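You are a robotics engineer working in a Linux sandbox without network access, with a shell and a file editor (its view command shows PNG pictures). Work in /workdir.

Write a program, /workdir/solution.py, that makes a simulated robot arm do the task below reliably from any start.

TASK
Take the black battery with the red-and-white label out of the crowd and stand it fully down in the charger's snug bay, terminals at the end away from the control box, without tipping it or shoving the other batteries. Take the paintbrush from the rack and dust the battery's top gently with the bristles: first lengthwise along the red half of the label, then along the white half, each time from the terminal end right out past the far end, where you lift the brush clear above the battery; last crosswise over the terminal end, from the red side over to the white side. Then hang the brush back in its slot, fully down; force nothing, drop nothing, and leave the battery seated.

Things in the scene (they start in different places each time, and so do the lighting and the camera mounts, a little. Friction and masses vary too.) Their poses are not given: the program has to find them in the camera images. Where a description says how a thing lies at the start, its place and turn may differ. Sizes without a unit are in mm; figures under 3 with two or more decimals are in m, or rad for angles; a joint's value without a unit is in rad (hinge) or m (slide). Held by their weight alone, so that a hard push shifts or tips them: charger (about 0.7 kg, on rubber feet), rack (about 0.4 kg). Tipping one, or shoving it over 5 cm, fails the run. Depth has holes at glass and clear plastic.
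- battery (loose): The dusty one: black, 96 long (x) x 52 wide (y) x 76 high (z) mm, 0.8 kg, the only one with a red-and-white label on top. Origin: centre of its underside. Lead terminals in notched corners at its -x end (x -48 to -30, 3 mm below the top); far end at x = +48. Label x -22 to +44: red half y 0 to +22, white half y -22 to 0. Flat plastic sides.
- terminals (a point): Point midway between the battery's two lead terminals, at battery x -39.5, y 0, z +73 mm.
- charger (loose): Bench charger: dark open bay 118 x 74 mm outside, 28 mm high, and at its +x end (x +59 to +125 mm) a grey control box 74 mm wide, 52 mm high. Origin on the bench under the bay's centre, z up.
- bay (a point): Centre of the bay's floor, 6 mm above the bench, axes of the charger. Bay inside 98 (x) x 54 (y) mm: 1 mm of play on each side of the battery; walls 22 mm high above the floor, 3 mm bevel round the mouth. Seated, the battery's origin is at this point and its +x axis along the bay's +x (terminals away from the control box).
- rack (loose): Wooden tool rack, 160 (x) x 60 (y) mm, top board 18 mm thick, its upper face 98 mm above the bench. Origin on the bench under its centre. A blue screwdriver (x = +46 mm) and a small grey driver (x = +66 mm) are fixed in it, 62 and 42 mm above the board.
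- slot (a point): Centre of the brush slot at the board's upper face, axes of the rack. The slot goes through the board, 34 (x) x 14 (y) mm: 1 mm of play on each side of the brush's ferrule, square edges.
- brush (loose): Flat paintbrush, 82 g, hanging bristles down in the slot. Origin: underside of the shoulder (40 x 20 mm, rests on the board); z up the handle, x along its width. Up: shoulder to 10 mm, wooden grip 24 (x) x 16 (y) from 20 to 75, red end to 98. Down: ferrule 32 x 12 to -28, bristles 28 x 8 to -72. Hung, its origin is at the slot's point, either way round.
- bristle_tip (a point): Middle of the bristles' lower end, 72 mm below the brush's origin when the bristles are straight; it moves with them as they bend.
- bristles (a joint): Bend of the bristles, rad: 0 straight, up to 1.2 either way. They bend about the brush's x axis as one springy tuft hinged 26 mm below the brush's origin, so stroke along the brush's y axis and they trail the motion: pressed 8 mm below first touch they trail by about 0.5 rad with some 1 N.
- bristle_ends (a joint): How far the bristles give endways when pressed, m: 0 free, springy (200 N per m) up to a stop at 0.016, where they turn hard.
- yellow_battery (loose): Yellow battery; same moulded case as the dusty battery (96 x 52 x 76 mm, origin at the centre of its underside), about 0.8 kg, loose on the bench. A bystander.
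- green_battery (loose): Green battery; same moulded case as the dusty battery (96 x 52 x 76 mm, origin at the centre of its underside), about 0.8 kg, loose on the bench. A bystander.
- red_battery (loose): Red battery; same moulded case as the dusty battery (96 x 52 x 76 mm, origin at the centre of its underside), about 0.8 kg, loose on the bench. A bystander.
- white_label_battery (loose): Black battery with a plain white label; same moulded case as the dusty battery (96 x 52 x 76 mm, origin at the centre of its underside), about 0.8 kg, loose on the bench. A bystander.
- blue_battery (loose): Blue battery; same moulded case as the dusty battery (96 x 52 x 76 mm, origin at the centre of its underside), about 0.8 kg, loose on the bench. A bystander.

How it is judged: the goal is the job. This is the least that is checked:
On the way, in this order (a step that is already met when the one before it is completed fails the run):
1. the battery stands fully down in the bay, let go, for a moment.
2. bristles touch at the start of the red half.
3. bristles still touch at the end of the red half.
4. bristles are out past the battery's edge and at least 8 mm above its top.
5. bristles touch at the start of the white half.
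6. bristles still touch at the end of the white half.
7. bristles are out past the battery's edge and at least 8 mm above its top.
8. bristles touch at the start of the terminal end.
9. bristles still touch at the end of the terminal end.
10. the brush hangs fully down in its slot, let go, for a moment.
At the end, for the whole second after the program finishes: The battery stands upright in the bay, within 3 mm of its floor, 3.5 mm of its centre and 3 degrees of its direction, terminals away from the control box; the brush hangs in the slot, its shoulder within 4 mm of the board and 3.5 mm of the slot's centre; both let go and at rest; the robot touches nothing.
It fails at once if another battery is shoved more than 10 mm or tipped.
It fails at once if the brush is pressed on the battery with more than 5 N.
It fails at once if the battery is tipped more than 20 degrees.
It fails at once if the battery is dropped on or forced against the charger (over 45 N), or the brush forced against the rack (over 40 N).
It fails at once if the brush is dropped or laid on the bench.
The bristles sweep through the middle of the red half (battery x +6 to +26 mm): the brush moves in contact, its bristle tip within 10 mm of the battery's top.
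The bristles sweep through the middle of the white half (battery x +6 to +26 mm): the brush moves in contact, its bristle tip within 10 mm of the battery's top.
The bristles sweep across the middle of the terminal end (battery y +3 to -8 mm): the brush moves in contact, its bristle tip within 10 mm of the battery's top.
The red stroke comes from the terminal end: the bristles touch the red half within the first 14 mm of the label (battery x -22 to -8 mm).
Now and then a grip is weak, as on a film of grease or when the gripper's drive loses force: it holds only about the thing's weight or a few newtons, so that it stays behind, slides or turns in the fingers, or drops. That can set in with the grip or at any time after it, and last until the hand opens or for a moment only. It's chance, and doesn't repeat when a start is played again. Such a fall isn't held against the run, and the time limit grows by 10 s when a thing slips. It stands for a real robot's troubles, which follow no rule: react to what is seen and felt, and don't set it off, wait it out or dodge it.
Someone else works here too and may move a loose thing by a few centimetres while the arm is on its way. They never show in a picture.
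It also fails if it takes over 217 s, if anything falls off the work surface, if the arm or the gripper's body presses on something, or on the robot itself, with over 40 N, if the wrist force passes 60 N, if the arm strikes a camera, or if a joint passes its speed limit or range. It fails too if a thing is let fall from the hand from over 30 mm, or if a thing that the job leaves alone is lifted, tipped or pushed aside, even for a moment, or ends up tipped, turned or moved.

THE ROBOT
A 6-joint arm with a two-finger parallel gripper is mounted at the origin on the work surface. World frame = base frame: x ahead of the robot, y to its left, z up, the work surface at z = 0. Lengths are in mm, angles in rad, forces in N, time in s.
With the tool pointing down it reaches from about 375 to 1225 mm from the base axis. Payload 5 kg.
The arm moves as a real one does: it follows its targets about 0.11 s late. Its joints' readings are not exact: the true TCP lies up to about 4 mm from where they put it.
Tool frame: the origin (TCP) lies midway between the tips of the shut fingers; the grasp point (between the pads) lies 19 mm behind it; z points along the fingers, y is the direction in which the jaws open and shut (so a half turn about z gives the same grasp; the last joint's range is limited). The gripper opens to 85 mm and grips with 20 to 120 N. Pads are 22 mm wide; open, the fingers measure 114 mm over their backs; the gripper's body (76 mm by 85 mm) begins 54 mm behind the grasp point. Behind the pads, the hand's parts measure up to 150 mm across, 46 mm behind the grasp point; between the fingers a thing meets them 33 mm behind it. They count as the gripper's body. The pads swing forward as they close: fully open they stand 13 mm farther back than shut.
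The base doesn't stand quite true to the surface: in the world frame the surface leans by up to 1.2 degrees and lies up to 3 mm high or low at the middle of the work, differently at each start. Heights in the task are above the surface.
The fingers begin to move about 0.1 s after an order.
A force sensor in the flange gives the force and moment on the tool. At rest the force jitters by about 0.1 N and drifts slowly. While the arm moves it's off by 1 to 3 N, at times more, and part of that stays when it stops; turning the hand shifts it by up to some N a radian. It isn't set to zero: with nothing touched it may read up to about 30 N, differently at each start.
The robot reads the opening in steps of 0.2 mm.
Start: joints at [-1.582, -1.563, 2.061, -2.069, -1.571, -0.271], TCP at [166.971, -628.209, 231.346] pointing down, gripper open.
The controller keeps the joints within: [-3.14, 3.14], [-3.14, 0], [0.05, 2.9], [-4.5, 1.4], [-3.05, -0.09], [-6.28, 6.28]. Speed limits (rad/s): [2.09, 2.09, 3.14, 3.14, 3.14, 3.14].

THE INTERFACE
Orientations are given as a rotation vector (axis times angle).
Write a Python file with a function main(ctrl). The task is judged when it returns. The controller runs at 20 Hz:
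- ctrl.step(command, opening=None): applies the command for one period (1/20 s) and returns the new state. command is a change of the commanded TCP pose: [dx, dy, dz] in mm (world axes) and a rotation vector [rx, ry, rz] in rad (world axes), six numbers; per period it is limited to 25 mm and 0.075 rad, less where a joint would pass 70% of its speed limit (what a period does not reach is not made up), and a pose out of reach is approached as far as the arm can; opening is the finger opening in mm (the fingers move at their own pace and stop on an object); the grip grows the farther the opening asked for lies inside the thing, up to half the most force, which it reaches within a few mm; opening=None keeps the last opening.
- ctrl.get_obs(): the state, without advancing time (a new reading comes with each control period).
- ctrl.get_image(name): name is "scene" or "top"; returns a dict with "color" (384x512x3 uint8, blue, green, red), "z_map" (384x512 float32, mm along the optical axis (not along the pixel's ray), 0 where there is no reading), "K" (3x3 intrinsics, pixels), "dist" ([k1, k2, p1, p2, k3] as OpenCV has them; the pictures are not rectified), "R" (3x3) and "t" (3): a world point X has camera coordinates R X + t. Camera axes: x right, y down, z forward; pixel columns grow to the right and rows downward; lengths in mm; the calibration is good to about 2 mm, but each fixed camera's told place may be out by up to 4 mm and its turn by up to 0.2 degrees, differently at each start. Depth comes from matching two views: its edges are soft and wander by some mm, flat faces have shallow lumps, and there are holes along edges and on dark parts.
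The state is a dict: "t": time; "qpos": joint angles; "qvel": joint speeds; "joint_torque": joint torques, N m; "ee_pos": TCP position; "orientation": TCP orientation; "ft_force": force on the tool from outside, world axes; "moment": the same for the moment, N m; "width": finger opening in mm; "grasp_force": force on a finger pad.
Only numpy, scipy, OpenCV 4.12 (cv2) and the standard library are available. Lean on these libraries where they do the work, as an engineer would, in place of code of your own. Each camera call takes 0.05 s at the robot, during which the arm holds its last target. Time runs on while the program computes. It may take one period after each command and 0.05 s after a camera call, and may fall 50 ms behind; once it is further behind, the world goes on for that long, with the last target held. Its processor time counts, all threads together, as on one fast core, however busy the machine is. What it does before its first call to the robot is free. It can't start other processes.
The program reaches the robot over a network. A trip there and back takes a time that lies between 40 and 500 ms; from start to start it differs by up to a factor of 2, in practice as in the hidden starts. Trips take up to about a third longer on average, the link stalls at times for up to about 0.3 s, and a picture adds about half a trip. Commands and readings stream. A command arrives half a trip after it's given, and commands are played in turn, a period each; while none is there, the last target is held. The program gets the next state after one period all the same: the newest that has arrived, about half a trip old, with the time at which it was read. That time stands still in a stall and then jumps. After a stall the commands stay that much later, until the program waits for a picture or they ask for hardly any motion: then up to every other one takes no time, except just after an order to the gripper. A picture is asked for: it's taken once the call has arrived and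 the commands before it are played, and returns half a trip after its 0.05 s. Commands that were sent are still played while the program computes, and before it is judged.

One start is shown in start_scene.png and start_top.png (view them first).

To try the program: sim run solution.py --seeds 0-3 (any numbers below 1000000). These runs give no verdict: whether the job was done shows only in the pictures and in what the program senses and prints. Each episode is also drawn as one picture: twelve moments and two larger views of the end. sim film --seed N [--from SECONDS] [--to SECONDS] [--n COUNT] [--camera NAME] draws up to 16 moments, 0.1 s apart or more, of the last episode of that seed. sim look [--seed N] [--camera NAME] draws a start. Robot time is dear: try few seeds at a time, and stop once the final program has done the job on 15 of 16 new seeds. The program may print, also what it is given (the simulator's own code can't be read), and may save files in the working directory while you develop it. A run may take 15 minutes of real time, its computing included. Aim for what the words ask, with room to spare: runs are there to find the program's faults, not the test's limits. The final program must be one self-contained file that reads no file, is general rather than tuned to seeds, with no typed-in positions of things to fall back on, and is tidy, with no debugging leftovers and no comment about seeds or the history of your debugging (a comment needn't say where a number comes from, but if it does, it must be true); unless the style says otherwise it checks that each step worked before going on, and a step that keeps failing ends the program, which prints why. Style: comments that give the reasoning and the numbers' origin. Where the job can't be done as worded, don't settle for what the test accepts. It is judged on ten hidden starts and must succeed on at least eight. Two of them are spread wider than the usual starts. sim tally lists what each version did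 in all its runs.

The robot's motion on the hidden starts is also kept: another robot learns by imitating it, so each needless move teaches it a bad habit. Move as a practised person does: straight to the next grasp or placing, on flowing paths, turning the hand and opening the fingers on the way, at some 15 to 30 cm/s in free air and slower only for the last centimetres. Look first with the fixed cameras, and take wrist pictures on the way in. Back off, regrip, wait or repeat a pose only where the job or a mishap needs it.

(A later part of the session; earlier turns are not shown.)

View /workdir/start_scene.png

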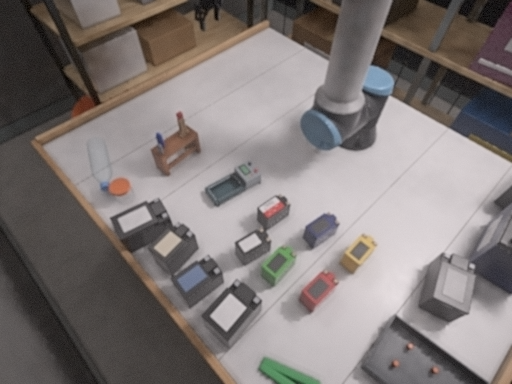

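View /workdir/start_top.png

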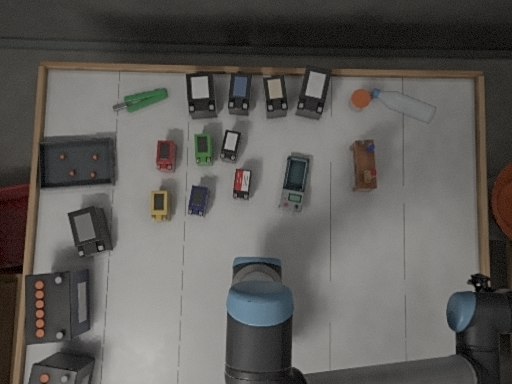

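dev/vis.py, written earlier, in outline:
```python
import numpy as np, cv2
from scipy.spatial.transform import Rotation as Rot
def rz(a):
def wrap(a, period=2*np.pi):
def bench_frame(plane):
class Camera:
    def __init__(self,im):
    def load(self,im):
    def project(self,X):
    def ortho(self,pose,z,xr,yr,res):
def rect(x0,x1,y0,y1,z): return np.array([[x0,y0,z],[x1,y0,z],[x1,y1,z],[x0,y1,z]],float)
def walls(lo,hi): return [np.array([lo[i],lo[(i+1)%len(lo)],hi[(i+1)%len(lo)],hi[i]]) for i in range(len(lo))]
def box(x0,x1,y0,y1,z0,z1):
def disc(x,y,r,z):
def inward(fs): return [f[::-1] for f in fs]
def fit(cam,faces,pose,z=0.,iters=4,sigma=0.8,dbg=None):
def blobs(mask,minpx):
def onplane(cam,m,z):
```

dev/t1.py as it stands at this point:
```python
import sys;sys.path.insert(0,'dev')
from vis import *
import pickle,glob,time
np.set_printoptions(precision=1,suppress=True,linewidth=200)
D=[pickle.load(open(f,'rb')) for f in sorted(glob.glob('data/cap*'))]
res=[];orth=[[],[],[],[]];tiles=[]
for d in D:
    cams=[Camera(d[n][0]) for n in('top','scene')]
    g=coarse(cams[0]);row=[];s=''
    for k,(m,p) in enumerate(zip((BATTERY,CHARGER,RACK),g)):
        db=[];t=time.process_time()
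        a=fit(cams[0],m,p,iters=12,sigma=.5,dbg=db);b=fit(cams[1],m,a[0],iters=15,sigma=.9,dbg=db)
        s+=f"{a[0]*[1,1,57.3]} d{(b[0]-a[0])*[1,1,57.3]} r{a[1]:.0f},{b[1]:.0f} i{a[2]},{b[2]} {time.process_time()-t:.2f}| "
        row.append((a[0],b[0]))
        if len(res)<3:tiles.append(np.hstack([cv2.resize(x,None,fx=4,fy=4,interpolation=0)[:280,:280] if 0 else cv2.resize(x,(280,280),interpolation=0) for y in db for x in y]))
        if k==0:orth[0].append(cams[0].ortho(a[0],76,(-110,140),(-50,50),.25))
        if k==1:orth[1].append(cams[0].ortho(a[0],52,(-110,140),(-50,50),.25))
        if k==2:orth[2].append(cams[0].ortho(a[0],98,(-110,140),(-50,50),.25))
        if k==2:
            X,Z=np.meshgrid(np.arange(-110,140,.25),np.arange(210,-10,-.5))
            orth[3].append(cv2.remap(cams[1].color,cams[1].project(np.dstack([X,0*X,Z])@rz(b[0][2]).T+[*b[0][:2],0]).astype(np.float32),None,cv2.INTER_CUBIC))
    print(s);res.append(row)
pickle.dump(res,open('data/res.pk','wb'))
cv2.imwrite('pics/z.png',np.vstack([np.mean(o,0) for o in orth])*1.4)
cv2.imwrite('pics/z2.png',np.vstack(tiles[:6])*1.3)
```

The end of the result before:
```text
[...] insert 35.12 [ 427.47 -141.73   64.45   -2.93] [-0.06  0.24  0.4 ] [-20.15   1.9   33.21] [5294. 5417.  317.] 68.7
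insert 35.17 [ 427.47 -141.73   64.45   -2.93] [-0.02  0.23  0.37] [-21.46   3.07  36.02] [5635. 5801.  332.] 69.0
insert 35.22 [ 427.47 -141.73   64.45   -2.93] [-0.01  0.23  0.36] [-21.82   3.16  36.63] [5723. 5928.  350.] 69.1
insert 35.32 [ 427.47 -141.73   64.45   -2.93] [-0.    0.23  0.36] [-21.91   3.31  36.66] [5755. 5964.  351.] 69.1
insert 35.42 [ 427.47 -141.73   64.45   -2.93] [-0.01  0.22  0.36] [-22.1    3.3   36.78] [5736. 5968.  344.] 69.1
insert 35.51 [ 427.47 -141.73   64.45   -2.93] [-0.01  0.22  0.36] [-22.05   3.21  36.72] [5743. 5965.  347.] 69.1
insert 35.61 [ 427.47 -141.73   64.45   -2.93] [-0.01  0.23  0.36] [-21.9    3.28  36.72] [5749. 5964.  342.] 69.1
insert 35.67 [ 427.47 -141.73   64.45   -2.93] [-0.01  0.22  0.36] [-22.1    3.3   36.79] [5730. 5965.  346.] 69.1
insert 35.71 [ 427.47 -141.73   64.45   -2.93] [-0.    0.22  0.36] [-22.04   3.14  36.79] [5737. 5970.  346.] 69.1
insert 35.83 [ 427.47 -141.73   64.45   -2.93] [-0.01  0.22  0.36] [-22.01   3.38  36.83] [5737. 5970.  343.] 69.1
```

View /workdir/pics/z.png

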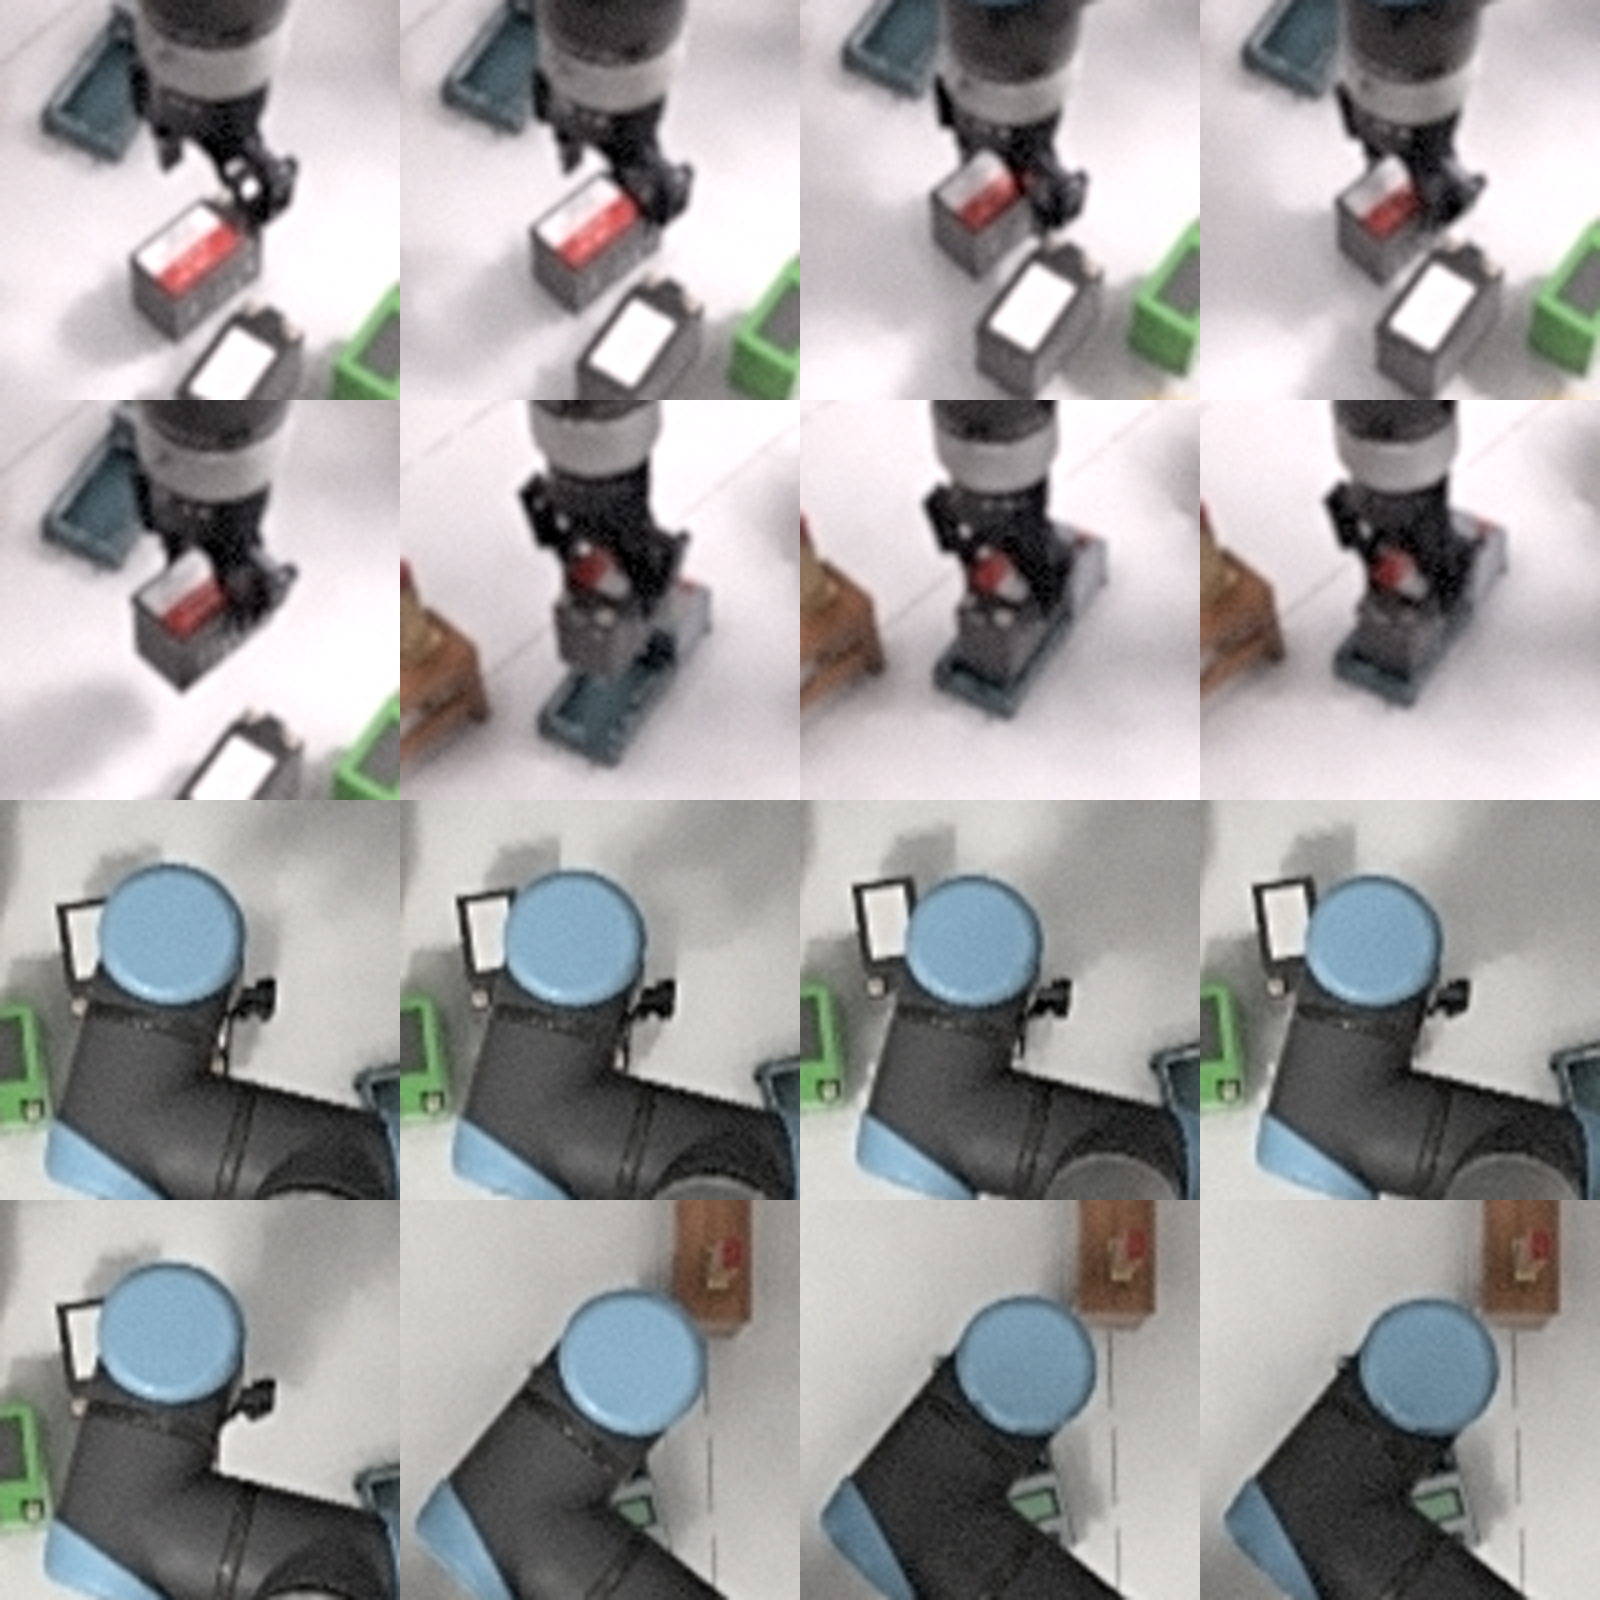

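```bash
cd /workdir; cat > dev/vis2.py <<'E'
from vis import Camera,bench_frame,rz,wrap,rect,walls,box,inward,coarse,MID,Rot,np,cv2
def ngon(x,y,r,z,n=10):
    a=np.arange(n)*2*np.pi/n
    return np.c_[x+r*np.cos(a),y+r*np.sin(a),np.full(n,z)]
def peg(x,y,r,z0,z1,n=8): return walls(ngon(x,y,r,z0,n),ngon(x,y,r,z1,n))+[ngon(x,y,r,z1,n)]
class Model:
    # parts: (layer, faces, one_colour)
    def __init__(s,*parts):
        s.faces=[];part=[];paint=[];layer=[];k=1
        for i,(l,fs,*one) in enumerate(parts):
            for f in fs:
                s.faces.append(f);part.append(i);paint.append(k);layer.append(l);k+=not one
            k+=bool(one)
        s.paint=np.array(paint);s.layer=np.array(layer)
        s.centre=np.array([np.vstack(parts[i][1]).mean(0) for i in part])
        n=np.array([np.cross(f[1]-f[0],f[2]-f[1]) for f in s.faces]);s.normal=n/np.linalg.norm(n,axis=1)[:,None]
        s.d=np.array([f[0] for f in s.faces]);s.d=(s.d*s.normal).sum(1)
        s.V=np.vstack(s.faces);s.start=np.r_[0,np.cumsum([len(f) for f in s.faces])]
def rot(p): return Rot.from_euler('ZYX',p[3:6]).as_matrix()
SS=6
UNIT=np.array([1,1,1,.01,.01,.01])
def fit(cam,m,pose,free=(0,1,3),iters=10,psf=(.9,0,1.),hp=2.5,dbg=None,wd=0.,mask=None,rob=10):
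    pose=np.array(pose,float);free=list(free)
    for it in range(max(iters,1)):
        R,o=rot(pose),pose[:3]
        eye=(cam.eye-o)@R
        order=np.lexsort((-np.linalg.norm(m.centre-eye,axis=1),m.layer))
        order=order[(m.normal@eye>m.d)[order]]
        W=m.V@R.T+o;uv=cam.project(W);vz=W@cam.R[2]+cam.t[2]
        lo=np.maximum(np.floor(uv.min(0)).astype(int)-6,0);hi=np.minimum(np.ceil(uv.max(0)).astype(int)+7,[512,384])
        w,h=hi-lo
        lab=np.zeros((h*SS,w*SS),np.uint8)
        px=np.round(((uv-lo+.5)*SS-.5)*16).astype(np.int32)
        for i in order: cv2.fillConvexPoly(lab,px[m.start[i]:m.start[i+1]],int(i)+1,cv2.LINE_8,4)
        ids,inv=np.unique(np.r_[0,m.paint[order]],return_inverse=True);n=len(ids)
        lut=np.zeros(256,int);lut[order+1]=inv[1:]
        cell=(np.arange(h*SS)//SS)[:,None]*w+np.arange(w*SS)//SS
        cov=np.bincount((cell*n+lut[lab]).ravel(),minlength=h*w*n).reshape(h,w,n).astype(np.float32)/SS**2
        blur=lambda a,s:cv2.GaussianBlur(a,(0,0),s)
        out=blur(cov[...,0],max(psf[0],.8))
        cov=blur(cov,psf[0])
        if psf[1]:cov=cov+psf[1]*(cov-blur(cov,psf[2]))
        win=np.s_[lo[1]:hi[1],lo[0]:hi[0]]
        I=cam.color[win];rays=cam.rays[win];Z=cam.z[win]
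        f=lab[SS//2::SS,SS//2::SS].astype(int)-1;on=f>=0
        z=(m.d[f]-m.normal[f]@eye)/(((rays@R)*m.normal[f]).sum(-1)-1e-9)
        z=np.where(on,np.clip(z,np.minimum.reduceat(vz,m.start[:-1])[f],np.maximum.reduceat(vz,m.start[:-1])[f]),9999).astype(np.float32)
        near=cv2.erode(z,np.ones((5,5)))
        hidden=cv2.dilate(((Z>0)&(Z<near-20)&(near<9999)).astype(np.uint8),np.ones((3,3)))>0
        if mask is not None:hidden|=mask[win]
        bgm=((out>.97)&~hidden).astype(np.float32)
        bg=blur(I*bgm[...,None],1.5)/(blur(bgm,1.5)[...,None]+1e-6)
        use=(out<.97)&~hidden
        X=cam.eye+rays[use]*np.where(on,z,np.minimum(near,vz.max()))[use][:,None]
        L=(X-o)@R;u0=cam.project(X);M=np.zeros((h,w,2,len(free)),np.float32);dX=[]
        for j,k in enumerate(free):
            p=pose+np.eye(6)[k]*UNIT;Y=L@rot(p).T+p[:3];M[use,:,j]=cam.project(Y)-u0;dX.append(Y-X)
        u=use[...,None].astype(np.float32);norm=blur(u[...,0],hp)[...,None]+1e-6
        high=lambda a:(a-.85*blur(a*u,hp)/norm)[use]
        A=high(cov[...,1:]);b=high(I-cov[...,:1]*bg)
        wgt=np.ones(len(A),np.float32)
        for k in range(2):
            Aw=A*wgt[:,None]
            G=np.linalg.inv(Aw.T@A+.01*np.eye(n-1))
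            C=(G@(Aw.T@b+.01*I[use].mean(0))).astype(np.float32)
            r=b-A@C
            wgt=1/(1+(r**2).mean(1)/rob**2)
        cost=np.log1p((r**2).mean(1)/rob**2)
        if iters==0:break
        S=cov[...,1:]@C
        Sx,Sy=[(cv2.Sobel(S,-1,*d,ksize=1)+cv2.Sobel(cov[...,0],-1,*d,ksize=1)[...,None]*bg)/2 for d in((1,0),(0,1))]
        J=high(-(Sx[...,None]*M[:,:,None,0]+Sy[...,None]*M[:,:,None,1]).reshape(h,w,-1))
        Aw=A*wgt[:,None]
        J=(J-A@(np.linalg.inv(Aw.T@A+.01*np.eye(n-1))@(Aw.T@J))).reshape(-1,len(free))
        Jw=J*np.repeat(wgt,3)[:,None]
        H=Jw.T@J;g=Jw.T@r.ravel()
        if wd:
            ok=((cv2.erode((on&~hidden).astype(np.uint8),np.ones((5,5)))>0)&(Z>0)&(cv2.dilate(z,np.ones((5,5)))-near<40))[use]
            N=(m.normal[f[use]]@R.T)[ok];rr=rays[use][ok];e=(Z-z)[use][ok]*(N*rr).sum(1)
            Jd=np.stack([(d[ok]*N).sum(1) for d in dX],1);wz=wd/(1+(e/4)**2)
            H=H+Jd.T@(Jd*wz[:,None]);g=g+Jd.T@(e*wz)
        d=np.linalg.solve(H+5*np.eye(len(free)),g)
        pose[free]+=d*UNIT[free]
        if abs(d).max()<.06:break
    if dbg is not None:
        S=I.copy();S[use]=I[use]-r;S[hidden]=(255,0,255);E=0*I+128;E[use]+=3*r;dbg.append((I,S,E))
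    return pose,cost.mean(),it,cost.sum()

def battery(p):
    nz,ny,tr,ty,tx=p['nz'],p['ny'],p['tr'],p['ty'],p['tx']
    return Model((0,box(-48,48,-26,26,0,76)[:0]+[f for f in box(-48,48,-26,26,0,nz)]),
      (1,box(-48,-30,-ny,ny,nz,76)),(1,box(-30,48,-26,26,nz,76)),
      (1,box(tx-tr,tx+tr,ty-tr,ty+tr,nz,73)),(1,box(tx-tr,tx+tr,-ty-tr,-ty+tr,nz,73)),
      (2,[rect(-22,44,0,22,76),rect(-22,44,-22,0,76)]),
      (3,[rect(p['a%d'%i],p['b%d'%i],p['y%d'%i]-1,p['y%d'%i]+1,76) for i in range(5)]))
PB=dict(nz=66,ny=9,tr=5,ty=17.5,tx=-39.5,a0=-8,b0=32,y0=6,a1=5,b1=36,y1=16,a2=-4,b2=30,y2=-16,a3=-4,b3=22,y3=-11,a4=-4,b4=36,y4=-6)
def charger(p):
    z0=p['z0'];b=p['bev'];fy=p['fy'];fr=p['fr']
    return Model(*[(-1,peg(x,y,fr,0,p['fh']),1) for x in(p['fx0'],p['fx1']) for y in(-fy,fy)],
      (0,[rect(-49,49,-27,27,6)]+inward(walls(rect(-49,49,-27,27,6),rect(-49,49,-27,27,25)))+box(-59,59,-37,37,z0,28)[:4]
        +inward(walls(rect(-49,49,-27,27,25),rect(-49-b,49+b,-27-b,27+b,28)))),
      (1,walls(rect(-59,59,-37,37,28),rect(-49-b,49+b,-27-b,27+b,28)),1),
      (2,box(59,125,-37,37,z0,52)[:3]+box(59,125,-37,37,28,52)[3:]),
      (3,[rect(p['dx0'],p['dx1'],p['dy0'],p['dy1'],p['dz']),rect(p['dx0']+p['db'],p['dx1']-p['db'],p['dy0']+p['db'],p['dy1']-p['db'],p['dz']),ngon(p['lx'],p['ly'],2.5,53),ngon(p['mx'],p['ly'],2.5,53)]),
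      (4,peg(p['kx'],p['ky'],p['kr'],52,p['kz']),1),(4,peg(p['kx'],-p['ky'],p['kr'],52,p['kz']),1))
PC=dict(z0=2,bev=3,fy=33,fr=6,fh=3,fx0=-50,fx1=117,dx0=72,dx1=97,dy0=-13.5,dy1=29,dz=53,db=3,lx=91,mx=75,ly=-24,kx=111,ky=18,kr=6,kz=58)
def brush_parts(p,x=0,z=0,l=2):
    sh=lambda fs:[f+[x,0,z] for f in fs]
    return [(l,sh(box(-20,20,-10,10,0,10))),(l+1,sh(walls(rect(-p['nx'],p['nx'],-p['ny'],p['ny'],10),rect(-12,12,-8,8,20)))),(l+2,sh(box(-12,12,-8,8,20,p['gz']))),
            (l+3,sh(walls(rect(-p['rx'],p['rx'],-p['ry'],p['ry'],p['gz']),rect(-p['tx'],p['tx'],-p['ty'],p['ty'],98))+[rect(-p['tx'],p['tx'],-p['ty'],p['ty'],98)]))]
def rack(p):
    lx,ly,lo=p['lx'],p['ly'],p['lo']
    return Model((0,box(-lo,-lx,-ly,ly,0,80)),(0,box(lx,lo,-ly,ly,0,80)),(0,box(-lx,lx,p['r0'],p['r1'],p['rz0'],p['rz1'])),(0,box(-lx,lx,-p['r1'],-p['r0'],p['rz0'],p['rz1'])),
      (1,box(-80,80,-30,30,80,98)),
      (2,peg(46,p['sy'],p['sr'],98,p['sz'])+walls(ngon(46,p['sy'],p['sr'],p['sz'],8),ngon(46,p['sy'],p['sr']/2,160,8))+[ngon(46,p['sy'],p['sr']/2,160,8)],1),(3,peg(66,p['gy'],p['gr'],98,140),1),*brush_parts(p,p['bx'],98))
PR=dict(lx=68,ly=30,lo=80,r0=18,r1=26,rz0=20,rz1=34,sy=0,sr=9,sz=152,gy=10,gr=6,bx=-42,nx=18,ny=9,gz=78,rx=12,ry=8,tx=9,ty=6)
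E
cat > dev/opt.py <<'E'
import sys;sys.path.insert(0,'dev')
from vis2 import *
import pickle,glob,time
np.set_printoptions(precision=1,suppress=True,linewidth=200)
k=int(sys.argv[1]);mk,p=[(battery,PB),(charger,PC),(rack,PR)][k];p=dict(p)
p.update(s0=.55,u0=.6,w0=1.,s1=.9)
D=[pickle.load(open(f,'rb')) for f in sorted(glob.glob('data/cap*'))];res=pickle.load(open('data/res.pk','rb'))
V=[]
for d,r in zip(D,res):
    for j,n in enumerate(('top','scene')):
        c=Camera(d[n][0]);c.color=np.mean([x['color'] for x in d[n]],0).astype(np.float32);a=r[k][j];V.append([c,j,np.array([a[0],a[1],0,a[2],0,0])])
psf=lambda p,j:(p['s1'],0,1) if j else (p['s0'],p['u0'],p['w0'])
def cost(p):
    m=mk(p);return np.mean([fit(c,m,q,iters=0,psf=psf(p,j))[1] for c,j,q in V])
def refit():
    m=mk(p)
    for v in V:v[2]=fit(v[0],m,v[2],psf=psf(p,v[1]),iters=15)[0]
    d=np.array([V[i+1][2]-V[i][2] for i in range(0,24,2)]);print(k,'yaw',np.degrees(d[:,3]),np.degrees(d[:,3]).std().round(2),np.degrees(d[:,3]).mean().round(2),d[:,:2].mean(0),flush=True);return d
for st in (2,2,1,1,.5,.5):
    refit();c0=cost(p)
    for n in p:
        s=st*(.08 if n in('s0','s1','u0','w0') else 1)
        for sg in(1,-1):
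            imp=False
            for _ in range(4):
                q=dict(p);q[n]=round(q[n]+sg*s,2)
                if n in('s0','s1','w0') and q[n]<.2:break
                c=cost(q)
                if c<c0-2e-5:c0,p,imp=c,q,True
                else:break
            if imp:break
    print(k,c0)
d=refit();print(p);print(d[:,:2].T)
pickle.dump((p,[v[2] for v in V]),open(f'data/opt{k}.pk','wb'))
db=[]
for c,j,q in V[:4]+V[14:20:2]+V[15:20:2]:fit(c,mk(p),q,psf=psf(p,j),iters=0,dbg=db)
T=[np.hstack([cv2.resize(x*s,(260,260),interpolation=0) for x,s in zip(y,(1.3,1.3,1))]) for y in db]
cv2.imwrite(f'pics/o{k}.png',np.clip(np.hstack([np.vstack(T[:5]),np.vstack(T[5:])]),0,255).astype(np.uint8))
E
export OMP_NUM_THREADS=1 OPENBLAS_NUM_THREADS=1; time (for k in 0 1 2; do python3 dev/opt.py $k > /tmp/o$k 2>&1 & done; wait); cat /tmp/o?
```

View /workdir/pics/o1.png

View /workdir/pics/o2.png

```text
0 yaw [-0.7 -0.1 -0.   0.4 -0.3 -0.6  0.7 -0.4  0.3 -0.7 -0.4  0.1] 0.44 -0.15 [0.1 0.8]
0 0.2833933
0 yaw [-0.8 -0.1  0.2  0.1 -0.2 -0.2  0.7 -0.4  0.2 -0.6 -0.1  0.4] 0.41 -0.07 [-0.   0.8]
0 0.2815635
0 yaw [-0.8 -0.2  0.2  0.1 -0.2 -0.2  0.7 -0.3  0.2 -0.6 -0.1  0.4] 0.4 -0.08 [-0.   0.8]
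0 0.27918756
0 yaw [-0.9 -0.1  0.2  0.2 -0.2 -0.2  0.7 -0.3  0.2 -0.6 -0.   0.3] 0.42 -0.06 [-0.1  0.9]
0 0.27902445
0 yaw [-0.9 -0.1  0.2  0.2 -0.2 -0.2  0.7 -0.3  0.2 -0.6 -0.   0.3] 0.41 -0.05 [-0.1  0.9]
0 0.278793
0 yaw [-0.9 -0.1  0.2  0.2 -0.2 -0.3  0.7 -0.3  0.3 -0.5 -0.1  0.3] 0.4 -0.05 [-0.   0.9]
0 0.27943528
0 yaw [-0.9 -0.   0.2  0.2 -0.2 -0.3  0.7 -0.3  0.2 -0.5 -0.1  0.3] 0.4 -0.04 [-0.   0.9]
{'nz': 62, 'ny': 7.5, 'tr': 5, 'ty': 17.5, 'tx': -39.5, 'a0': -9, 'b0': 29.5, 'y0': 6, 'a1': 5, 'b1': 35.5, 'y1': 15, 'a2': -4.5, 'b2': 30, 'y2': -16, 'a3': -7, 'b3': 22.5, 'y3': -11, 'a4': -5, 'b4': 35.5, 'y4': -6, 's0': 0.55, 'u0': 0.28, 'w0': 1.08, 's1': 0.9}
[[-5.8 -7.1 -0.9 -0.   3.4  2.8  4.4 -0.6  2.6  3.8 -5.4  2.6]
 [-1.7  2.1  2.5  3.4 -7.  -0.4  2.4  3.1  0.4 -0.8  2.6  3.6]]
1 yaw [-0.2  0.2  0.6  0.1 -0.7  0.3 -0.2 -0.1  0.2 -0.4  0.3  0.1] 0.32 0.01 [0.2 1.4]
1 0.2588512
1 yaw [ 0.   0.2  0.5  0.2 -0.6  0.5 -0.1 -0.   0.2 -0.2  0.3  0.2] 0.29 0.1 [0.3 1.7]
1 0.25761044
1 yaw [ 0.   0.2  0.6  0.2 -0.6  0.5 -0.1 -0.   0.2 -0.2  0.3  0.2] 0.29 0.1 [0.3 1.7]
1 0.25376865
1 yaw [ 0.   0.2  0.5  0.2 -0.5  0.5 -0.1 -0.2  0.3 -0.2  0.4  0.3] 0.3 0.11 [0.7 1.7]
1 0.24966316
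1 yaw [-0.   0.2  0.4  0.1 -0.4  0.5 -0.1 -0.2  0.3 -0.3  0.4  0.2] 0.3 0.09 [0.7 1.7]
1 0.2484209
1 yaw [-0.   0.1  0.4  0.1 -0.5  0.5 -0.1 -0.2  0.2 -0.2  0.4  0.2] 0.28 0.07 [0.8 1.8]
1 0.24763207
1 yaw [-0.   0.1  0.4  0.2 -0.5  0.4 -0.1 -0.2  0.2 -0.2  0.3  0.2] 0.27 0.06 [0.8 1.7]
{'z0': 4.5, 'bev': 3.5, 'fy': 33, 'fr': 6, 'fh': 17, 'fx0': -50, 'fx1': 116, 'dx0': 71, 'dx1': 97, 'dy0': -13.5, 'dy1': 29.5, 'dz': 54.5, 'db': 5, 'lx': 91.5, 'mx': 75, 'ly': -23.5, 'kx': 111.5, 'ky': 18, 'kr': 6, 'kz': 59, 's0': 0.55, 'u0': 0.36, 'w0': 2.12, 's1': 0.98}
[[-5.4 -7.3  0.4  3.3  4.3  4.2  5.4 -1.9  2.8  4.6 -4.6  4.1]
 [ 0.9  3.1  3.4  4.3 -6.2  0.8  5.9  3.3 -0.6 -1.9  3.7  4.3]]
2 yaw [ 0.3  0.2  0.3  1.   0.5 -1.4 -1.3  0.4  0.8 -0.3  1.3  0.1] 0.78 0.15 [ 0.7 -0.2]
2 0.25904927
2 yaw [ 0.2 -0.9  0.1  1.7 -0.  -0.4 -1.   0.   0.6 -0.8  0.8 -0.5] 0.75 0.0 [0.6 0. ]
2 0.24264862
2 yaw [ 0.6 -0.4  0.4  1.5  0.2 -0.  -0.6  0.2  0.4 -0.5  1.1 -0.1] 0.61 0.23 [0.3 0.2]
2 0.23717175
2 yaw [ 0.6 -0.6  0.4  1.3  0.1 -0.1 -0.5  0.1  0.3 -0.5  1.1 -0.1] 0.6 0.18 [0.2 0.2]
2 0.2346176
2 yaw [ 0.3 -0.6  0.3  1.3  0.  -0.1 -0.5  0.1  0.1 -0.4  1.  -0.2] 0.54 0.1 [0.4 0.3]
2 0.23131031
2 yaw [ 0.2 -0.6  0.3  1.3 -0.   0.  -0.5  0.1  0.2 -0.4  0.9 -0.2] 0.53 0.1 [0.5 0.3]
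2 0.23072124
2 yaw [ 0.2 -0.6  0.4  1.3  0.1  0.1 -0.5  0.   0.2 -0.2  0.9 -0.1] 0.53 0.15 [0.5 0.3]
{'lx': 66.5, 'ly': 29.0, 'lo': 79, 'r0': 20, 'r1': 24, 'rz0': 21, 'rz1': 39.5, 'sy': -10, 'sr': 9, 'sz': 150, 'gy': 15, 'gr': 5.5, 'bx': -42, 'nx': 20, 'ny': 8.5, 'gz': 72, 'rx': 9, 'ry': 4, 'tx': 8, 'ty': 5, 's0': 0.71, 'u0': 0.36, 'w0': 1.0, 's1': 0.82}
[[-6.4 -9.3  0.2  3.6  4.1  5.2  5.7 -2.7  2.4  5.2 -5.1  3.1]
 [-0.1 -0.9  0.5  1.4 -8.3 -0.8  6.4  3.7 -2.  -3.4  4.1  2.6]]

real	1m6.675s
user	2m34.642s
sys	0m10.543s
```

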